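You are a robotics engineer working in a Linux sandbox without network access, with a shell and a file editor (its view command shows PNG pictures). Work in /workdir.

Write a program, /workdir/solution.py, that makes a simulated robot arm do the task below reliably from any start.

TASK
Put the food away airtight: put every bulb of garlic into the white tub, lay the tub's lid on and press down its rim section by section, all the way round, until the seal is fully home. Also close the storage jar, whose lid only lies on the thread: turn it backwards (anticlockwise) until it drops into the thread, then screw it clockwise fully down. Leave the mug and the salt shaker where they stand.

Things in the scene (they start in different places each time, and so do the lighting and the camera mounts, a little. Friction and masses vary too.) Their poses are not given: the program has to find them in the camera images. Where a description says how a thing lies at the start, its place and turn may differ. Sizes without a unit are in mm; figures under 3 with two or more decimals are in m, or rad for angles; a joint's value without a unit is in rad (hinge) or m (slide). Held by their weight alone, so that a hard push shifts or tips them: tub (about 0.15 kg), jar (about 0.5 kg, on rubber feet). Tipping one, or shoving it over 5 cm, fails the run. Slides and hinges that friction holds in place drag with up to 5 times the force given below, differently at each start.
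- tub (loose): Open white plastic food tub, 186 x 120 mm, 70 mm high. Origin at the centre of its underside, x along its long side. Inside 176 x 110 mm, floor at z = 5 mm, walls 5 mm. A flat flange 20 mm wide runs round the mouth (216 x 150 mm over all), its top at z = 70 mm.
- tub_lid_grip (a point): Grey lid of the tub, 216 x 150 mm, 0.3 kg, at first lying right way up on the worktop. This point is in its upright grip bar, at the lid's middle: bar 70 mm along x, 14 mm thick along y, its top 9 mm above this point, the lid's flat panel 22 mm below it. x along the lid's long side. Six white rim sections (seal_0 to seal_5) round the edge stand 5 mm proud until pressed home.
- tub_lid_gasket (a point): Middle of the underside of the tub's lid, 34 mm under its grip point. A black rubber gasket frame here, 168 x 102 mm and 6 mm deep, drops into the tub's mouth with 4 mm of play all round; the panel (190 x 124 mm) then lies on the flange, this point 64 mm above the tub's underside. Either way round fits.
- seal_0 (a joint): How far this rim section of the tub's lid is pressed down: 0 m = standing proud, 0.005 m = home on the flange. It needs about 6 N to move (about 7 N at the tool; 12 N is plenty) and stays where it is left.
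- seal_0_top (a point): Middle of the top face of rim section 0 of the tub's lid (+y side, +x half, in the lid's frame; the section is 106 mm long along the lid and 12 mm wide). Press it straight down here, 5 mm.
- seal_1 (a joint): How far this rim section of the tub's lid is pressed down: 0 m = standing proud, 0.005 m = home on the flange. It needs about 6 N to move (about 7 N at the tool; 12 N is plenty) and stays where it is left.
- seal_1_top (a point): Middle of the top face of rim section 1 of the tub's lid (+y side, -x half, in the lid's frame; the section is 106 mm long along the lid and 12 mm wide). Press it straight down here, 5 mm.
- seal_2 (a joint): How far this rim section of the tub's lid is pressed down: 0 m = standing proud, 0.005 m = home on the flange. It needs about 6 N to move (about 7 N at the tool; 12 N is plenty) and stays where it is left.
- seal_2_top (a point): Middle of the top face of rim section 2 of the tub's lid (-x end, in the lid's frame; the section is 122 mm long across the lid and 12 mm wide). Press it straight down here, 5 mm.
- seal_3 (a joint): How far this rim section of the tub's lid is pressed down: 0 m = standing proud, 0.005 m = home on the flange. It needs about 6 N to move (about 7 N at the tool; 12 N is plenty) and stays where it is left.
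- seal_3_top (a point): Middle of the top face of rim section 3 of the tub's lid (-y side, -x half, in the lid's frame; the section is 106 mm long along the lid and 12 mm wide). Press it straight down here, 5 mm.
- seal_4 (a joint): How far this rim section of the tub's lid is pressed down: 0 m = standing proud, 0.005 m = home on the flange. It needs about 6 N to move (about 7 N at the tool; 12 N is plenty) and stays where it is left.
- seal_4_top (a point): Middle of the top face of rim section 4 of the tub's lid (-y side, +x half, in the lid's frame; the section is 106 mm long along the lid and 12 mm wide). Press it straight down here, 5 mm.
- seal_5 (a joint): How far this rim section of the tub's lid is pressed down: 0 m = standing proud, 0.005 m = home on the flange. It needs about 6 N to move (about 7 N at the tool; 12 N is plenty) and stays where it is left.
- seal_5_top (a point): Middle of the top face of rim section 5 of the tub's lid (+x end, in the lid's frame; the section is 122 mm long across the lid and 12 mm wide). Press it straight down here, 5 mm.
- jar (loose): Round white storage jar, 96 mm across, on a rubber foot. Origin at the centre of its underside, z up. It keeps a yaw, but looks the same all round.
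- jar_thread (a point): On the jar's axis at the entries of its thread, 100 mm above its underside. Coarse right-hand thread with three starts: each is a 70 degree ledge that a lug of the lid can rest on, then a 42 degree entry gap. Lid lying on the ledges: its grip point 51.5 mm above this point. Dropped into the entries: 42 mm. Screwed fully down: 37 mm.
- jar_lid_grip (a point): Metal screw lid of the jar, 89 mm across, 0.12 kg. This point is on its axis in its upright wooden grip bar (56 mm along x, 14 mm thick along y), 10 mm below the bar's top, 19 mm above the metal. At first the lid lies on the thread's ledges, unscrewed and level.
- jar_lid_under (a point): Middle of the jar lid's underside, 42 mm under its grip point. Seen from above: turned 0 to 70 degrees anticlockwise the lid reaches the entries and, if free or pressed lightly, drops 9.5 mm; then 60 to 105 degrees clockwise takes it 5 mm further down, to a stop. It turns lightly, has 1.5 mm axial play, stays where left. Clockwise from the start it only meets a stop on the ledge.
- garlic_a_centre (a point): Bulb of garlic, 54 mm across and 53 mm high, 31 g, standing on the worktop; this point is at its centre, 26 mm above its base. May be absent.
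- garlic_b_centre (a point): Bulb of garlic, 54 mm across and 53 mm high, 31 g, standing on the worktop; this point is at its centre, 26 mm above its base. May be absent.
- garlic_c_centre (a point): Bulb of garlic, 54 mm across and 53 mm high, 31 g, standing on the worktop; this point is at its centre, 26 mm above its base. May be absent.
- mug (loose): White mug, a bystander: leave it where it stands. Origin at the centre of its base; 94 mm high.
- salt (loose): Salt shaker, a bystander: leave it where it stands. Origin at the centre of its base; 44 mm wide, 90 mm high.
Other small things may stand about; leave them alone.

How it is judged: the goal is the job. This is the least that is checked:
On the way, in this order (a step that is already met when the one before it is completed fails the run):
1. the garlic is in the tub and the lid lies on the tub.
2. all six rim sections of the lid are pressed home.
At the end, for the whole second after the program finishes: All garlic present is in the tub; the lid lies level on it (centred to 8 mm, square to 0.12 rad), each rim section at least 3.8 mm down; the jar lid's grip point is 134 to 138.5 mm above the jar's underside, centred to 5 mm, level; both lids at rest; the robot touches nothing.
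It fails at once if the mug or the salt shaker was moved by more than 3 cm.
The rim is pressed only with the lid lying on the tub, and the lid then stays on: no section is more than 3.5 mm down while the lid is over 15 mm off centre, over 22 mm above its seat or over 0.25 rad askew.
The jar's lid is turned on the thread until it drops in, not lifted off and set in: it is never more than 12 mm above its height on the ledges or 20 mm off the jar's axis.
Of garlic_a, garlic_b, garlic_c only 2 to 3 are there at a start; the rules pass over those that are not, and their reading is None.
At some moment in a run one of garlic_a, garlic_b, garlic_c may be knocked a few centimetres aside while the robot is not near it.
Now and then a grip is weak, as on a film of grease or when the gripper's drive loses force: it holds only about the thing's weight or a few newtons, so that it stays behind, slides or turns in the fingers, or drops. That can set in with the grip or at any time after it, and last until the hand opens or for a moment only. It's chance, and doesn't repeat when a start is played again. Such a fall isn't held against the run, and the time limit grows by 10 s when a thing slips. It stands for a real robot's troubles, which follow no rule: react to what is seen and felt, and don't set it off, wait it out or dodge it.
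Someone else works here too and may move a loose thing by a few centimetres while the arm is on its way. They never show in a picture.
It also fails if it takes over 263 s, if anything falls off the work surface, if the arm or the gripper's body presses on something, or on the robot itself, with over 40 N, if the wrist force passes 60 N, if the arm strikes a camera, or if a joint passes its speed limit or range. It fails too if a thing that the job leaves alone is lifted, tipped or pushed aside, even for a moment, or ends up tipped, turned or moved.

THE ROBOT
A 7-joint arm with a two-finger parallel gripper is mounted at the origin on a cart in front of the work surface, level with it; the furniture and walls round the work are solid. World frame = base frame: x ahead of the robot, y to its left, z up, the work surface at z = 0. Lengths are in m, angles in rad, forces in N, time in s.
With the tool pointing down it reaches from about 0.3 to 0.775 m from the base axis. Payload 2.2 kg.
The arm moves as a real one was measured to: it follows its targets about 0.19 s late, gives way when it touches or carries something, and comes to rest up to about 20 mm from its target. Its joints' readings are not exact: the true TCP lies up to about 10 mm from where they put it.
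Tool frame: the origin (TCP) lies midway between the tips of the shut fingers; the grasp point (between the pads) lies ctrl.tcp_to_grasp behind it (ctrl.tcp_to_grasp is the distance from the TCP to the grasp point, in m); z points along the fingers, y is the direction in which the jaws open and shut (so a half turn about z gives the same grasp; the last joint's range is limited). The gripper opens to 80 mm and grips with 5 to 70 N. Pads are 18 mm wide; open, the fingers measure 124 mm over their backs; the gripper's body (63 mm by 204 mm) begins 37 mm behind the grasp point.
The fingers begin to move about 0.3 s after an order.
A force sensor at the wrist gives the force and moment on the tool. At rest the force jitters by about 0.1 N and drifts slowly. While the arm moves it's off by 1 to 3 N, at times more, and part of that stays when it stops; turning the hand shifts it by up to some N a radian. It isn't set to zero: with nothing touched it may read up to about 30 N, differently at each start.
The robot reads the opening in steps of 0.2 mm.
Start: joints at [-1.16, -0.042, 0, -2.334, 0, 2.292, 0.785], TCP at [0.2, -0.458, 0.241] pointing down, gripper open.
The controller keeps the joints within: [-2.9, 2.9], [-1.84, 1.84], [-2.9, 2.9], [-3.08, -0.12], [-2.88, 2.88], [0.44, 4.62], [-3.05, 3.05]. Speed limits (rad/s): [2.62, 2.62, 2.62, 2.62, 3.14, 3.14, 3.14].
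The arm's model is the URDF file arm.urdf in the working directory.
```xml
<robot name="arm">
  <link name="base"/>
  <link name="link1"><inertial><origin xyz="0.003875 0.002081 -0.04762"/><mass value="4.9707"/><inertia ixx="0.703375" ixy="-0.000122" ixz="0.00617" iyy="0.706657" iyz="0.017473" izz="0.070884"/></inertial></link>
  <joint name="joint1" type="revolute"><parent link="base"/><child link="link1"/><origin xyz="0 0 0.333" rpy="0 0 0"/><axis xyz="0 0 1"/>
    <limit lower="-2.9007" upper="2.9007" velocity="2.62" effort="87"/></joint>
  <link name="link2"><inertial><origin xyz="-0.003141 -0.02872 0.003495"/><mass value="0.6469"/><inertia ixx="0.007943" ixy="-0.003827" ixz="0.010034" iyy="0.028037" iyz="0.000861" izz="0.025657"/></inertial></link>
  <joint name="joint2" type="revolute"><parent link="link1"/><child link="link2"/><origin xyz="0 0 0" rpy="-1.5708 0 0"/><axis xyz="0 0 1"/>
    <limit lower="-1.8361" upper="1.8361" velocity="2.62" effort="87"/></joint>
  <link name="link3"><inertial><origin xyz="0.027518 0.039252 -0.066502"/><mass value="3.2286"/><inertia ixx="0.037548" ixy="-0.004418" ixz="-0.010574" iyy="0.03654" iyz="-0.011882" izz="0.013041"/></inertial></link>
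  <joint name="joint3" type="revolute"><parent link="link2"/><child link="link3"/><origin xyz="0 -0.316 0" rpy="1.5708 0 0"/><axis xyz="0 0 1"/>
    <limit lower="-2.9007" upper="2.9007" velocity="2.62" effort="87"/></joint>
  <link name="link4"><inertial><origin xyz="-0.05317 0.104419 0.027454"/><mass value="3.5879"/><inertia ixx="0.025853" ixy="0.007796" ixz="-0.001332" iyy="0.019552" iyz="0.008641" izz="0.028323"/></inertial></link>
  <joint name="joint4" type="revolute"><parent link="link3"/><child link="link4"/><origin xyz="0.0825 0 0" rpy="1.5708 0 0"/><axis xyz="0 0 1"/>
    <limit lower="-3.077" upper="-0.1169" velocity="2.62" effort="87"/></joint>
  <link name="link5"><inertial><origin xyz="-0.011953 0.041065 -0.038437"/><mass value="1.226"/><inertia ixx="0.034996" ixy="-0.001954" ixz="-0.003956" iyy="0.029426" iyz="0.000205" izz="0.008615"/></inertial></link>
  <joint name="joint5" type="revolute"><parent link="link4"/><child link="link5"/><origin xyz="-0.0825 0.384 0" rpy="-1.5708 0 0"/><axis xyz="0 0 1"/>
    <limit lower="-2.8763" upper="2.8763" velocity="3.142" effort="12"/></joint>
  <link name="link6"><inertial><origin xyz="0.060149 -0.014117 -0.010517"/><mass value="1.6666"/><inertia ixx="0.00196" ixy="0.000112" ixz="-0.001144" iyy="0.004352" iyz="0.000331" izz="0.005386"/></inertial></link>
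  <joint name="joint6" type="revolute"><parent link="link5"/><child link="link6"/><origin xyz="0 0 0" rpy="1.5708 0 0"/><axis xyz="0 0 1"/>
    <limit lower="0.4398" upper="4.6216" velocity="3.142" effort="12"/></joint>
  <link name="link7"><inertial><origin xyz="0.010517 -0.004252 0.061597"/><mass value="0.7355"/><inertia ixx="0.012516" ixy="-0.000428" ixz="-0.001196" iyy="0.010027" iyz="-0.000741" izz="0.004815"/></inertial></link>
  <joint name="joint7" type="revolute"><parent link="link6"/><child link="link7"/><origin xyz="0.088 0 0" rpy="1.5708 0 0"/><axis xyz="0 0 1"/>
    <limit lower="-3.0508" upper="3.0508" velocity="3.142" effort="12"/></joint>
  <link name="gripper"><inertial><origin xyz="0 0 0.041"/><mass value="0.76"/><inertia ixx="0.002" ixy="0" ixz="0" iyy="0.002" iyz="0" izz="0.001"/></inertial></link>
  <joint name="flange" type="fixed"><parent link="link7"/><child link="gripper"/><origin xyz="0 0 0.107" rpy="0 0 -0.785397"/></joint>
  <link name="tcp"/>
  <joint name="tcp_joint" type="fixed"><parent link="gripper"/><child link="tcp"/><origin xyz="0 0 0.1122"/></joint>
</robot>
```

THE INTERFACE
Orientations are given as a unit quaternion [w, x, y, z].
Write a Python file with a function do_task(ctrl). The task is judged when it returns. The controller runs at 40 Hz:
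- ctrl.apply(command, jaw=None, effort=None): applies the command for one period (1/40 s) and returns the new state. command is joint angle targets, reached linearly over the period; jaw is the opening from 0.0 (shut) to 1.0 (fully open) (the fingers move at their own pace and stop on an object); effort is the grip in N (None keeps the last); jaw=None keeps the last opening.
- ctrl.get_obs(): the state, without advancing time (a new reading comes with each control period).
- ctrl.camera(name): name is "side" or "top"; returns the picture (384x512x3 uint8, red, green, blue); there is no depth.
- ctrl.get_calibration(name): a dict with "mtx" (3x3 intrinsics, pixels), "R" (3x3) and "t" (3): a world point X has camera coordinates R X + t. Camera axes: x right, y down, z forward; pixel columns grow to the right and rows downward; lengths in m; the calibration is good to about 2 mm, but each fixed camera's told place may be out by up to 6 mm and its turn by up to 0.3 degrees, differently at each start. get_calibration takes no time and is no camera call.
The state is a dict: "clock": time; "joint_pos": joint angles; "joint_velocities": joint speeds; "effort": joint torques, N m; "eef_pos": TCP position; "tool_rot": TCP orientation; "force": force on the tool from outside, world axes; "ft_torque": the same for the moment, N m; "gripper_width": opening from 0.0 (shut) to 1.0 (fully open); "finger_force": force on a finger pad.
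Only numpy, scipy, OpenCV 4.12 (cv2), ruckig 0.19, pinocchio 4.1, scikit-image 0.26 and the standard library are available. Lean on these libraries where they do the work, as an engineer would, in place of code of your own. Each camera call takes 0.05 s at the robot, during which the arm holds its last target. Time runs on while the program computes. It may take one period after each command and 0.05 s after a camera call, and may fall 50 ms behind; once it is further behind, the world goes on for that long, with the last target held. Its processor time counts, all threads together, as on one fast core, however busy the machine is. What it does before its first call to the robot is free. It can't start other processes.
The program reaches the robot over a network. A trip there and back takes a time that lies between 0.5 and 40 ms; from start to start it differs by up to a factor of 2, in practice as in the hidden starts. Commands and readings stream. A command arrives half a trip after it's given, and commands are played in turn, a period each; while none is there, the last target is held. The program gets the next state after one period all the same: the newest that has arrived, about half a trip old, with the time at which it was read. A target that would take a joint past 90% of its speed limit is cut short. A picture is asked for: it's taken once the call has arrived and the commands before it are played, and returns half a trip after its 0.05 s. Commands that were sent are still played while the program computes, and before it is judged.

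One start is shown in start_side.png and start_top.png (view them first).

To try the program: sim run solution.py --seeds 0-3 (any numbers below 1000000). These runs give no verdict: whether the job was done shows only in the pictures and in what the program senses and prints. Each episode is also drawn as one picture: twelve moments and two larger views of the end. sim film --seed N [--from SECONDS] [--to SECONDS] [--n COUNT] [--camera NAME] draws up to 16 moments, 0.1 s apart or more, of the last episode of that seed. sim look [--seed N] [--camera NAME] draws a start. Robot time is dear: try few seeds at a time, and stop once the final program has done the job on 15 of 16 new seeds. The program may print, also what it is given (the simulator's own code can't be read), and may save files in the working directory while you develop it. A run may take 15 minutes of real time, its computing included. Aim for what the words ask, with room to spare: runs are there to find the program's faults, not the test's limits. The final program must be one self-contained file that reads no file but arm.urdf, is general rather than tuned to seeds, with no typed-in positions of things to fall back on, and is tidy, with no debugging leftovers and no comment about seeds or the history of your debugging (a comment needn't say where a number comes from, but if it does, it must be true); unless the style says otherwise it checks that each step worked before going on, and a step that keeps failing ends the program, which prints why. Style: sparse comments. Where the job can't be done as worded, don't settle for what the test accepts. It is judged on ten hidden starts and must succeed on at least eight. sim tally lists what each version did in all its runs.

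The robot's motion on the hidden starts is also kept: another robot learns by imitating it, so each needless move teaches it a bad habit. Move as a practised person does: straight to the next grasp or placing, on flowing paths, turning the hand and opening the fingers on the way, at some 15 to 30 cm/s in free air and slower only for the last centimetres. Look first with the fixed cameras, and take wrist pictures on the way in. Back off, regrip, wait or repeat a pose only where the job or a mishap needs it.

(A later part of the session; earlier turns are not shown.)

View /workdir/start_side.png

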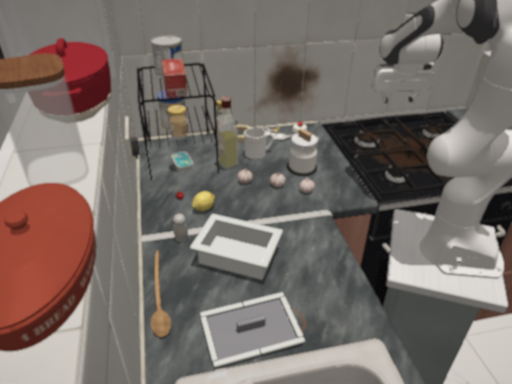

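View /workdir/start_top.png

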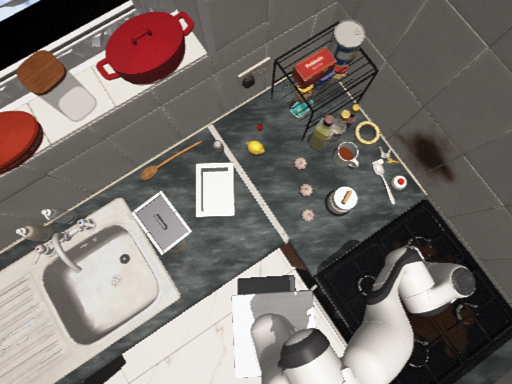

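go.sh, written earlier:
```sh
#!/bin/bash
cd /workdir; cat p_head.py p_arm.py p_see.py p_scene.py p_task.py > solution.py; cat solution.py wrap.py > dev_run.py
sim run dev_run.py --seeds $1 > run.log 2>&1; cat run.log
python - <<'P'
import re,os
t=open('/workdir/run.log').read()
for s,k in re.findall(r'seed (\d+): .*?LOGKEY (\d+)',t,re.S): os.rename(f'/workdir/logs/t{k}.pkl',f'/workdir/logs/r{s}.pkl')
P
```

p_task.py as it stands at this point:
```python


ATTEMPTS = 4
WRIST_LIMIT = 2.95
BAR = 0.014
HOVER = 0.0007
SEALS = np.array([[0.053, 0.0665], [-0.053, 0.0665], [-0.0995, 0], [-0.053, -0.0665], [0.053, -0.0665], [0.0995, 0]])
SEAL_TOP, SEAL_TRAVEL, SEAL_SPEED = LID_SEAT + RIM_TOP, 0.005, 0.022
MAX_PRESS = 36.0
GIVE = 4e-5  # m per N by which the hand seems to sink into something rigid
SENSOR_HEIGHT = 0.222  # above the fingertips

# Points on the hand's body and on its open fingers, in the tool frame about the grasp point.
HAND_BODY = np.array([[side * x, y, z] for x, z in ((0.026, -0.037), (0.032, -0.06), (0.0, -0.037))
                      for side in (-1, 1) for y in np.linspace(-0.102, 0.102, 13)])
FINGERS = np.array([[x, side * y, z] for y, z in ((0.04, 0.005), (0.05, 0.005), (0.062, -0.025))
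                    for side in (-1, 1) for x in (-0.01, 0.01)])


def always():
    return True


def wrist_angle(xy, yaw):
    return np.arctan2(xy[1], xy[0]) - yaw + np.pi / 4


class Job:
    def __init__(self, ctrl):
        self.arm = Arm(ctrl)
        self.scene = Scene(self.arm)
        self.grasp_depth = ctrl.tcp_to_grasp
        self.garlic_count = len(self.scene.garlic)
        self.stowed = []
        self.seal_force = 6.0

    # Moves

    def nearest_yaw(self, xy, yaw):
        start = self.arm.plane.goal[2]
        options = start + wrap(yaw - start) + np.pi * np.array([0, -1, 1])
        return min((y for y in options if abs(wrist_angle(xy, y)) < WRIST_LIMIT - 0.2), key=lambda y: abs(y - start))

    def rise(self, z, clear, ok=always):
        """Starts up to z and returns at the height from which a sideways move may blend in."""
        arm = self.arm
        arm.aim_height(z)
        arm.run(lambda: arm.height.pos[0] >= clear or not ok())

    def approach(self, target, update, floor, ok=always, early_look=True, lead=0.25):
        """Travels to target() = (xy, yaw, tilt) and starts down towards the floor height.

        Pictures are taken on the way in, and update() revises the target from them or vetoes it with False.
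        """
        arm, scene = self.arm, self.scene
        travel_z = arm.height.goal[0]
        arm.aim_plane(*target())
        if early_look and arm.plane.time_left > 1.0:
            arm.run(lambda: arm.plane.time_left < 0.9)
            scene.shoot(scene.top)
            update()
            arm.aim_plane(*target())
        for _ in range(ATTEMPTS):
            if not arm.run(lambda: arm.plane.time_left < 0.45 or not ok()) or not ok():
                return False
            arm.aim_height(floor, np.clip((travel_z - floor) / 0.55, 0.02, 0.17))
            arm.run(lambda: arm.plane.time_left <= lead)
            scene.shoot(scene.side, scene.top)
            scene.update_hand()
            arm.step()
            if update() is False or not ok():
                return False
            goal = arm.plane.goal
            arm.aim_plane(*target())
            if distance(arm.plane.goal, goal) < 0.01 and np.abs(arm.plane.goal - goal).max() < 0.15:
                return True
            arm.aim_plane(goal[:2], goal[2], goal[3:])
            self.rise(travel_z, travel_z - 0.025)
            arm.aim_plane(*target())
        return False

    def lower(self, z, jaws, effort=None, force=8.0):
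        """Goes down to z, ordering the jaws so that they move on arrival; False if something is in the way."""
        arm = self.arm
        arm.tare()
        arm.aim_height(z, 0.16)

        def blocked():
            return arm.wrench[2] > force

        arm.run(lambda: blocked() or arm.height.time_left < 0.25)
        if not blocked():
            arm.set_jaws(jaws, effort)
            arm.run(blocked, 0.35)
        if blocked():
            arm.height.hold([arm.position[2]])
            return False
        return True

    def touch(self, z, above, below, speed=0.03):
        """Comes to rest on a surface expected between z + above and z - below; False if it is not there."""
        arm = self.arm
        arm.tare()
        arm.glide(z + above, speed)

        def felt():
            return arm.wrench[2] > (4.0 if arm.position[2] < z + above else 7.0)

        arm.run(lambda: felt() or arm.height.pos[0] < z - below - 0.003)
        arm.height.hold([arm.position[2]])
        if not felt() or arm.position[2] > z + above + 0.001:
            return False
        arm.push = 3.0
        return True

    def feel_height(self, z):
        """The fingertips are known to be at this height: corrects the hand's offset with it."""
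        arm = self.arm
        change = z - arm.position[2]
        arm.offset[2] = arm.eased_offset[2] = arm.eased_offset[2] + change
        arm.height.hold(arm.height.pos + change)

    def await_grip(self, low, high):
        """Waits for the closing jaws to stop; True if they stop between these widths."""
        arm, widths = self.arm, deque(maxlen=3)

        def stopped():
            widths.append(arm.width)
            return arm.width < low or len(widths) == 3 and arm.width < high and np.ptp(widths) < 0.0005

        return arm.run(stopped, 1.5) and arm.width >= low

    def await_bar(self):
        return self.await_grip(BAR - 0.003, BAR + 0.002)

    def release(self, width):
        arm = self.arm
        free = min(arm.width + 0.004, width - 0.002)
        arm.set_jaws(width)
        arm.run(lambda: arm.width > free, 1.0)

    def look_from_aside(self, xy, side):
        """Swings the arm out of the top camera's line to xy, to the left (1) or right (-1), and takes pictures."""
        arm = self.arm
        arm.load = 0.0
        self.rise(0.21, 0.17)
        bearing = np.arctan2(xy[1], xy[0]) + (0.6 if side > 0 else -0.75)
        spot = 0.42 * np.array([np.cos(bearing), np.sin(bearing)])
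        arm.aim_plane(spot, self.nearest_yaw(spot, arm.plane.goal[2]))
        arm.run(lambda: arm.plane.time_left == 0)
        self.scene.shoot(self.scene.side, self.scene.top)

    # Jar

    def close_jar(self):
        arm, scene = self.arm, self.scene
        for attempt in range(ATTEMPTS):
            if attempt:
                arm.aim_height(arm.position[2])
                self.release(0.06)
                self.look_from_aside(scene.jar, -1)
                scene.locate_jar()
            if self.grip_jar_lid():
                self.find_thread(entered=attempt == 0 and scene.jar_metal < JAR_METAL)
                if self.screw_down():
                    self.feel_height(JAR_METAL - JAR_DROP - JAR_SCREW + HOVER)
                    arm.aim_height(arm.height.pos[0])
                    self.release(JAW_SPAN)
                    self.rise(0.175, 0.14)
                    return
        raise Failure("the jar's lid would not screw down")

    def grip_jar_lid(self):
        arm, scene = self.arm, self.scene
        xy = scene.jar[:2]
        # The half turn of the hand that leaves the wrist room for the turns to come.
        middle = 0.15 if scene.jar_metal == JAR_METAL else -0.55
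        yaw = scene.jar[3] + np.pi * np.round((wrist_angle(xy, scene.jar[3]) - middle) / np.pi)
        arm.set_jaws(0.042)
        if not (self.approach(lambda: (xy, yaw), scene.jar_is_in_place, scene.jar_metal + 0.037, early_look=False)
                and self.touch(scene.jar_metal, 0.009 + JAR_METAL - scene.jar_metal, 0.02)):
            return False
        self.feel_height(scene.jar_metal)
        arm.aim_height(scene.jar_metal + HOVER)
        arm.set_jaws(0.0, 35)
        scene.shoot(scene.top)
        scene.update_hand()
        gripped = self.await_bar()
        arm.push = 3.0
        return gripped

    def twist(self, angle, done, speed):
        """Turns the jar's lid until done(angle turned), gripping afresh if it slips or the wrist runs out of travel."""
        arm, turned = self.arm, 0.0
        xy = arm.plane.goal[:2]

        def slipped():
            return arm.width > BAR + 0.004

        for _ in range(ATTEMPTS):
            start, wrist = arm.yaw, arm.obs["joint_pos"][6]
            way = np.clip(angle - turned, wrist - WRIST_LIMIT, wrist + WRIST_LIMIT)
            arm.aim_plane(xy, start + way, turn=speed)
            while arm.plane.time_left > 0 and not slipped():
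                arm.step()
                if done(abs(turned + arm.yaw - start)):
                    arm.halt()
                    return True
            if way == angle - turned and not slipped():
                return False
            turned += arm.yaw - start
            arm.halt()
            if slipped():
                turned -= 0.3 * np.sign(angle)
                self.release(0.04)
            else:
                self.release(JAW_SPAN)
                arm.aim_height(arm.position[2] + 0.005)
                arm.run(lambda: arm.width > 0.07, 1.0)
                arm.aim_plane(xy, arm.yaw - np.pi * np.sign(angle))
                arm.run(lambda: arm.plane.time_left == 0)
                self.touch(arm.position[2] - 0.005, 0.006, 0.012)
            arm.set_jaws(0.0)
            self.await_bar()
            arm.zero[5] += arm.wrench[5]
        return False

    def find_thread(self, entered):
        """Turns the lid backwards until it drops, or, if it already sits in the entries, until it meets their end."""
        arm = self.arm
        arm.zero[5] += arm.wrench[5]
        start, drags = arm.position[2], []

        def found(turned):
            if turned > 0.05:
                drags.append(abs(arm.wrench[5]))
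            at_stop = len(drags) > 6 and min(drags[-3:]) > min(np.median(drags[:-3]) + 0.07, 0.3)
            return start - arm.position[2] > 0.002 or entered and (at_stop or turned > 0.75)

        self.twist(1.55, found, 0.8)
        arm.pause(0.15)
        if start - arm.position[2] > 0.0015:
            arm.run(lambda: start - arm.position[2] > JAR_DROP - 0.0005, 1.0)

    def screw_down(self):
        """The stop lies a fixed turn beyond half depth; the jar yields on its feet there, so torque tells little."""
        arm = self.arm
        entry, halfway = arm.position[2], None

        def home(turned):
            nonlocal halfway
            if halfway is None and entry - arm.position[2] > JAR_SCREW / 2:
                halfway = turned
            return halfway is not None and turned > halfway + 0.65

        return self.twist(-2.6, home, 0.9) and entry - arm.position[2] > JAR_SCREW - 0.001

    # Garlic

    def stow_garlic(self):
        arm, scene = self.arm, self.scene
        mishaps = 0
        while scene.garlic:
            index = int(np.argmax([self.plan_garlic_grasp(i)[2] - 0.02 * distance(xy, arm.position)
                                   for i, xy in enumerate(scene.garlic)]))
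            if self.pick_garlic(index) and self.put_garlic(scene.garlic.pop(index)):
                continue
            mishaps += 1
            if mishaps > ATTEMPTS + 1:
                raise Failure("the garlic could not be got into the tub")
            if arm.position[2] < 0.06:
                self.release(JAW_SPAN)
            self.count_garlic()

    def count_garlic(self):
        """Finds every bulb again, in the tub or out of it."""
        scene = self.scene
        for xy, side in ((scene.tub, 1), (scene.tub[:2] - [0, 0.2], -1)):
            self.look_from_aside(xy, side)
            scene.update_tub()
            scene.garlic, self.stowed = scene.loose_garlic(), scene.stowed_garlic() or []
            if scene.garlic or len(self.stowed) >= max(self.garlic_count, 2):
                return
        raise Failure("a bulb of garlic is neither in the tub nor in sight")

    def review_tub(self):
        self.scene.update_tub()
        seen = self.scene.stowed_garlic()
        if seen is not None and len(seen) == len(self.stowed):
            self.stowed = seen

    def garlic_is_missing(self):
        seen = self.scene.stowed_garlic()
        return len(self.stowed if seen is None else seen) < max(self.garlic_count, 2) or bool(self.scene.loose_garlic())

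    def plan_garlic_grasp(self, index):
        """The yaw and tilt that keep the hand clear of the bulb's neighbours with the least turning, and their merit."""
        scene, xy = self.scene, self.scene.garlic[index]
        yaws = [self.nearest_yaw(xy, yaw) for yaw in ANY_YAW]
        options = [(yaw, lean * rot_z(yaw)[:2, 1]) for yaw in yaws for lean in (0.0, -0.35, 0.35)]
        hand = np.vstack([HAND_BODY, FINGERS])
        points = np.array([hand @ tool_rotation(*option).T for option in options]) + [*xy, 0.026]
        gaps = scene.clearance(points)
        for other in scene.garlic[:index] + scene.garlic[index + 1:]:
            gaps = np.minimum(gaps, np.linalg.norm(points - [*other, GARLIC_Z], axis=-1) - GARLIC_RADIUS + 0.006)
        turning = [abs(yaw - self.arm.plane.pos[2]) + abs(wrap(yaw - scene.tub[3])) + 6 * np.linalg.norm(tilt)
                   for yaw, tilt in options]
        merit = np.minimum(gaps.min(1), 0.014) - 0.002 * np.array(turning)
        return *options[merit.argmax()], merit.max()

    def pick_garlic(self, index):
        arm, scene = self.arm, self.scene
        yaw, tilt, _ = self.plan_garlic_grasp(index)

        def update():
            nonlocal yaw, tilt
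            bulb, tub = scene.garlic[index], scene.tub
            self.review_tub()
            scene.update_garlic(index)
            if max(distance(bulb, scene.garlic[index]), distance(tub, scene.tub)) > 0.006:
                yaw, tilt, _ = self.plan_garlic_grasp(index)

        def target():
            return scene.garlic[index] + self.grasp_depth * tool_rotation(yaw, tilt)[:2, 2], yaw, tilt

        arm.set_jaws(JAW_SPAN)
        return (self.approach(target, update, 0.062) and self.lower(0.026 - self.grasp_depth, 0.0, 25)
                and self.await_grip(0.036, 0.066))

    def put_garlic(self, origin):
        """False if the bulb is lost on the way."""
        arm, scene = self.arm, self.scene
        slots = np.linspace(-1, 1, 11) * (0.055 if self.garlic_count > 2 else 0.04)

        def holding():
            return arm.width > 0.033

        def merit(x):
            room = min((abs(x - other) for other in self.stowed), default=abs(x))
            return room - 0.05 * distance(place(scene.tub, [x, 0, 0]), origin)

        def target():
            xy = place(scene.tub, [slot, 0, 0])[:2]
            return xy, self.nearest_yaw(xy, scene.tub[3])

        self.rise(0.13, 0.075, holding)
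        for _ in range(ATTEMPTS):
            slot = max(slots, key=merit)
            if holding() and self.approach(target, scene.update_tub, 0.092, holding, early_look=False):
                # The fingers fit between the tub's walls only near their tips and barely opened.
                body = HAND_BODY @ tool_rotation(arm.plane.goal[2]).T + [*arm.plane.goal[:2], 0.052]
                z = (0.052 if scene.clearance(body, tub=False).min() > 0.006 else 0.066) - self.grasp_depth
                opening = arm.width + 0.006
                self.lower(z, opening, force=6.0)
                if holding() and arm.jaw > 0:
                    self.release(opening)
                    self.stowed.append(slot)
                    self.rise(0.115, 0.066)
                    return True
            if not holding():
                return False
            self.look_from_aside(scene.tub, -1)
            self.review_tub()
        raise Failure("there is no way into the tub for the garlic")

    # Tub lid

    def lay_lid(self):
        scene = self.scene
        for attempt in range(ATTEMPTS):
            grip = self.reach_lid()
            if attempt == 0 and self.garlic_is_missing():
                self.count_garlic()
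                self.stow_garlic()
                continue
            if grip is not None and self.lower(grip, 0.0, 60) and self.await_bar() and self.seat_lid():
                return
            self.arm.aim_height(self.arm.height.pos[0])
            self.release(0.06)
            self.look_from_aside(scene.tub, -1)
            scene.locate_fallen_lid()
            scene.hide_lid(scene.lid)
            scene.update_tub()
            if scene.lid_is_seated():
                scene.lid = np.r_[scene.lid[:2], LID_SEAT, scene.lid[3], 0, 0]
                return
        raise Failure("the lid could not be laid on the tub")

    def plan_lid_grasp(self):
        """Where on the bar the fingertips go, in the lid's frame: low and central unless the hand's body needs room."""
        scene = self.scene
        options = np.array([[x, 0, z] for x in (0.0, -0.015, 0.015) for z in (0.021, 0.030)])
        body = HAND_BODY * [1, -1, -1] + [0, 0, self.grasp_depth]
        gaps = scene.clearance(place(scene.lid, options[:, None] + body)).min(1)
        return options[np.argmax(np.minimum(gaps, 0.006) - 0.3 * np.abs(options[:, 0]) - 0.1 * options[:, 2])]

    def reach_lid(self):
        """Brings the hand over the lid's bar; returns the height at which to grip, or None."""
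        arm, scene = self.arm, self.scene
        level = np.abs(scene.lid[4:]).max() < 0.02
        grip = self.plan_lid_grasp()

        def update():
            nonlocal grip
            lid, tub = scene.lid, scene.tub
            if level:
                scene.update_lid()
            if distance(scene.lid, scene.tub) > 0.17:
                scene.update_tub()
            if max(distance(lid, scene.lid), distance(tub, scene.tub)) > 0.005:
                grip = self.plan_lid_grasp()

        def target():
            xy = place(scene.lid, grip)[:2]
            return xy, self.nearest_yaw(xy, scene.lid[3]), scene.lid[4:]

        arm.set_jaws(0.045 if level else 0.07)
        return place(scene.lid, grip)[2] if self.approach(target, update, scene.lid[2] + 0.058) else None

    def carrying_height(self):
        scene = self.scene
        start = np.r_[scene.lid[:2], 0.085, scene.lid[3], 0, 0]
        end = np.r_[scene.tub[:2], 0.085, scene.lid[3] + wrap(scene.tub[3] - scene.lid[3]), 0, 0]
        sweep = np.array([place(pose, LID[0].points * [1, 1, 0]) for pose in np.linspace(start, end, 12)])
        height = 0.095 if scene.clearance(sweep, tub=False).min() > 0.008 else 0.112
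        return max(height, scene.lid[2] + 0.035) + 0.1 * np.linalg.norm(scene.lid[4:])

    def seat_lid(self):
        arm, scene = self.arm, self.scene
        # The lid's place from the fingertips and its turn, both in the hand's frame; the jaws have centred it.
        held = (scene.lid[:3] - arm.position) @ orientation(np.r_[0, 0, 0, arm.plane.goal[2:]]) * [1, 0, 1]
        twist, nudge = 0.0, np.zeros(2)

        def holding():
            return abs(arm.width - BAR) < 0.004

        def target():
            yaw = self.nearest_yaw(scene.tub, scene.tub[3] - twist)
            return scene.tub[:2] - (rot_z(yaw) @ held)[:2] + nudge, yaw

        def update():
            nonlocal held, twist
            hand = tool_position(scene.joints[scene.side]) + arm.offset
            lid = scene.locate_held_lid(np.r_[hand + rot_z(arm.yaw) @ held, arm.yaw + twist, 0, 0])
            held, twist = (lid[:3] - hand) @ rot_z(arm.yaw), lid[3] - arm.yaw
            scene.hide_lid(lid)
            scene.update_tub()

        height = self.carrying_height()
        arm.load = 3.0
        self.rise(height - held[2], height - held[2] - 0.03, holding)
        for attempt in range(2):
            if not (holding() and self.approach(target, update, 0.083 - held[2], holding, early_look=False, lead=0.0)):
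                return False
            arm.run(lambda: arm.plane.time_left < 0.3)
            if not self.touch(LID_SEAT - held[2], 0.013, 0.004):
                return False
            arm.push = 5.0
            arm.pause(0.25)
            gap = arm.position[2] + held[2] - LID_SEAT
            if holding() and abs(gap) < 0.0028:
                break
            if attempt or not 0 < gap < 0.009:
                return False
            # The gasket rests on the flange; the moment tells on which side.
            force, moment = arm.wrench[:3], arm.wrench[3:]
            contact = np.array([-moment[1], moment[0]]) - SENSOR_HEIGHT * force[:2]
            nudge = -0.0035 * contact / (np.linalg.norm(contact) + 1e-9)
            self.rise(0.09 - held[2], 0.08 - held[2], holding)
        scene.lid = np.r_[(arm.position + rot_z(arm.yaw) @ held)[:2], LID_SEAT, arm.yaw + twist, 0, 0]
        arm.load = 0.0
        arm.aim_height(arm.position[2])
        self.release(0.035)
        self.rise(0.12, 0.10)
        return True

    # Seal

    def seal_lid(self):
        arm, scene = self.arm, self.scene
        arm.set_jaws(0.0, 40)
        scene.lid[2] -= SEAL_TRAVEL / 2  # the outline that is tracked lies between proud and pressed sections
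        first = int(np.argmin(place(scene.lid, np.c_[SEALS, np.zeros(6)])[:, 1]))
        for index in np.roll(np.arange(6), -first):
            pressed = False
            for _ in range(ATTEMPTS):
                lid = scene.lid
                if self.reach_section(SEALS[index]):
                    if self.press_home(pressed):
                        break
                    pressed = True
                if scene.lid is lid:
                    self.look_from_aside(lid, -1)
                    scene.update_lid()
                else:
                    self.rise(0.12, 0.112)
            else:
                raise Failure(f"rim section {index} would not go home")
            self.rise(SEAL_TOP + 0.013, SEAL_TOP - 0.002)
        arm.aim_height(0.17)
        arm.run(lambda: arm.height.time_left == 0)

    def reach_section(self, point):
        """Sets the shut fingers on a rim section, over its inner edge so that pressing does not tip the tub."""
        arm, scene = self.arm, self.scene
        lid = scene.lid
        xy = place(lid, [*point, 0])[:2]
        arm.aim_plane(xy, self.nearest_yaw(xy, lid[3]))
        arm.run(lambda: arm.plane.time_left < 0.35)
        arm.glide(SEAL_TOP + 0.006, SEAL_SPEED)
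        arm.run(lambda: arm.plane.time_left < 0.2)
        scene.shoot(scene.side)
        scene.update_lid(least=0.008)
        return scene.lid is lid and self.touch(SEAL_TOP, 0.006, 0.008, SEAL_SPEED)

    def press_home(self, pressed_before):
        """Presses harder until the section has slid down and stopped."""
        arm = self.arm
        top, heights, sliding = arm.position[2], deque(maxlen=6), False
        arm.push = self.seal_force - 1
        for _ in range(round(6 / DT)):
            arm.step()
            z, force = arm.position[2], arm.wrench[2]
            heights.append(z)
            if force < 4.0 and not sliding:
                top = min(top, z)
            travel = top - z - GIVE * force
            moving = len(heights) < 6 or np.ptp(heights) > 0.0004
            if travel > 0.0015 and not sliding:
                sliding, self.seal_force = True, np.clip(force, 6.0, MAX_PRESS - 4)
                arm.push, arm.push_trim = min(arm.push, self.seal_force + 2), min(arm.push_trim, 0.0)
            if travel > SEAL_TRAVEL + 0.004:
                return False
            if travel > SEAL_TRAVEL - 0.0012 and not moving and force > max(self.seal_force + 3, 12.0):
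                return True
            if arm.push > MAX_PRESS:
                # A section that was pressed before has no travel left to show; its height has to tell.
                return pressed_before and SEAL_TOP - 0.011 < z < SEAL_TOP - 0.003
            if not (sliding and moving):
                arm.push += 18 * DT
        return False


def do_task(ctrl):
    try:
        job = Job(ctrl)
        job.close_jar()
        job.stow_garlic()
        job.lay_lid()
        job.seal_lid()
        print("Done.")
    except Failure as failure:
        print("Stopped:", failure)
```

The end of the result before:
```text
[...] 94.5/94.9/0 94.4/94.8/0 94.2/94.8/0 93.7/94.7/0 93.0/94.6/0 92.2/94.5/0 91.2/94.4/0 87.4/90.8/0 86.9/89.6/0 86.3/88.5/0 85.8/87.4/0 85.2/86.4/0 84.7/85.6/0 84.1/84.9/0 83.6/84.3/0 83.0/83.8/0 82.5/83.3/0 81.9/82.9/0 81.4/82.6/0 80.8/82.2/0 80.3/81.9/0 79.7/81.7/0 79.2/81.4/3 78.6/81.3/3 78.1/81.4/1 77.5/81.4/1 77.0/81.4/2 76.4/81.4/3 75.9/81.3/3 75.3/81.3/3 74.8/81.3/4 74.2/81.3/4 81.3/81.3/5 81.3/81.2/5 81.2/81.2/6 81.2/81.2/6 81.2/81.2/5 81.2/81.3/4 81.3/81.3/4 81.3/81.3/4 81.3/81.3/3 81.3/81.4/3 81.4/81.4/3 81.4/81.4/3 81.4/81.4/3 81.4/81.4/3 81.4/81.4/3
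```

```bash
cd /workdir && python - <<'E'
def sub(f,a,b):
    s=open(f).read(); assert s.count(a)==1,(f,a,s.count(a)); open(f,'w').write(s.replace(a,b))
f='p_task.py'
sub(f,"def nearest_yaw(self, xy, yaw):","def nearest_yaw(self, xy, yaw, room=0.25):")
sub(f,"< WRIST_LIMIT - 0.2)","< WRIST_LIMIT - room)")
sub(f,"self.nearest_yaw(xy, lid[3]))","self.nearest_yaw(xy, arm.plane.goal[2], room=0.0))")
sub(f,'''            if arm.position[2] < 0.06:
                self.release(JAW_SPAN)
''','')
sub(f,'''        return (self.approach(target, update, 0.062) and self.lower(0.026 - self.grasp_depth, 0.0, 25)
                and self.await_grip(0.036, 0.066))
''','''        gripped = (self.approach(target, update, 0.062) and self.lower(0.026 - self.grasp_depth, 0.0, 25)
                   and self.await_grip(0.036, 0.066))
        if not gripped:
            self.release(JAW_SPAN)
        return gripped
''')
E
./go.sh 8-9
```

```text
seed 8: ran (51.2 s, 0.37 s of it while the program computed)
  peaks (forces smoothed over 0.04 s; joint_speed as a share of its limit): {'wrist_N': 6.74, 'joint_speed': 0.41}; upsets: ['garlic_a was moved 16 mm at 2.7 s', 'garlic_c knocked at 15.1 s']
  printed:
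      3.15  touch -> True off -0.9
      3.86 grip_jar_lid -> True z 134.6 dz -99.5 dyaw 2.18 w 14.1
      6.06 find_thread -> None z 132.5 dz -2.1 dyaw 0.71 w 13.8
      8.61 screw_down -> True z 128.1 dz -4.4 dyaw -2.04 w 13.8
     13.09 pick_garlic -> True z 17.0 dz -108.1 dyaw 0.54 w 45.7
     16.20 put_garlic -> True z 51.1 dz 34.1 dyaw -0.01 w 51.7
     20.23 pick_garlic -> True z 16.9 dz -34.2 dyaw 0.01 w 47.4
     23.48 put_garlic -> True z 51.7 dz 34.8 dyaw -0.01 w 53.3
     24.93 garlic_is_missing False [-32.2  37.8]
     28.21   locate_held_lid [  0.1   1.4   0.3  -1.5  10.9 -18.2]
     29.08  touch -> True off -0.9
     30.06 seat_lid -> True z 89.6 dz 68.5 dyaw 0.55 w 34.9
     31.92  touch -> False off -8.1
     31.92 reach_section -> False z 73.4 dz -16.2 dyaw 0.00 w 0.4
     34.20 look_from_aside -> None z 209.8 dz 136.4 dyaw -0.00 w 0.4
     37.11  touch -> False off -9.0
     37.11 reach_section -> False z 72.5 dz -137.3 dyaw 0.00 w 0.4
     39.39 look_from_aside -> None z 209.5 dz 137.0 dyaw -0.00 w 0.4
     42.30  touch -> False off -9.1
     42.30 reach_section -> False z 72.4 dz -137.0 dyaw 0.00 w 0.4
     44.59 look_from_aside -> None z 209.4 dz 137.0 dyaw -0.00 w 0.4
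     47.49  touch -> False off -9.1
     47.49 reach_section -> False z 72.4 dz -137.1 dyaw 0.00 w 0.4
     49.78 look_from_aside -> None z 209.4 dz 137.1 dyaw -0.00 w 0.4
    Stopped: rim section 3 would not go home
    LOGKEY 08728778
seed 9: ran (46.63 s, 0.33 s of it while the program computed)
  peaks (forces smoothed over 0.04 s; joint_speed as a share of its limit): {'wrist_N': 23.41, 'joint_speed': 0.58}; upsets: ['garlic_a was moved 22 mm at 9.3 s']
  printed:
      3.34  touch -> True off -0.1
      4.08 grip_jar_lid -> True z 124.1 dz -110.0 dyaw 2.12 w 13.8
      4.88 find_thread -> None z 123.2 dz -0.9 dyaw 0.40 w 13.9
      7.35 screw_down -> True z 118.5 dz -4.7 dyaw -1.99 w 13.8
     10.88 pick_garlic -> True z 17.4 dz -106.3 dyaw 0.73 w 49.8
     13.99 put_garlic -> True z 49.2 dz 31.8 dyaw 0.11 w 55.8
     16.56 pick_garlic -> True z 16.7 dz -32.5 dyaw 0.03 w 51.7
     19.77 put_garlic -> True z 48.7 dz 31.9 dyaw -0.03 w 57.6
     22.35 pick_garlic -> True z 16.2 dz -32.5 dyaw 1.07 w 50.0
     25.44 put_garlic -> True z 50.1 dz 33.9 dyaw -1.07 w 55.9
     26.94 garlic_is_missing False [-12.7 -54.3  63. ]
     30.43   locate_held_lid [ -0.9   3.4   0.1 -12.3   1.8  11.2]
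     31.41  touch -> True off 0.3
     32.38 seat_lid -> True z 89.7 dz 68.4 dyaw -0.85 w 34.9
     34.83 press_home -> True top 82.1 sunk 5.3 slide 12.9 N end 19.0 N
     36.84 press_home -> True top 83.4 sunk 5.5 slide 12.5 N end 16.5 N
     38.48 press_home -> True top 84.0 sunk 5.7 slide 13.5 N end 19.1 N
     40.26 press_home -> True top 83.3 sunk 5.5 slide 13.1 N end 18.8 N
     42.29 press_home -> True top 82.2 sunk 5.3 slide 12.7 N end 18.4 N
     44.32 press_home -> True top 81.7 sunk 5.2 slide 12.9 N end 17.4 N
    Done.
    LOGKEY 01138692
seed 8 drawn, picture: /workdir/pics/film_32_8.png
seed 9 drawn, picture: /workdir/pics/film_32_9.png
2 run
```

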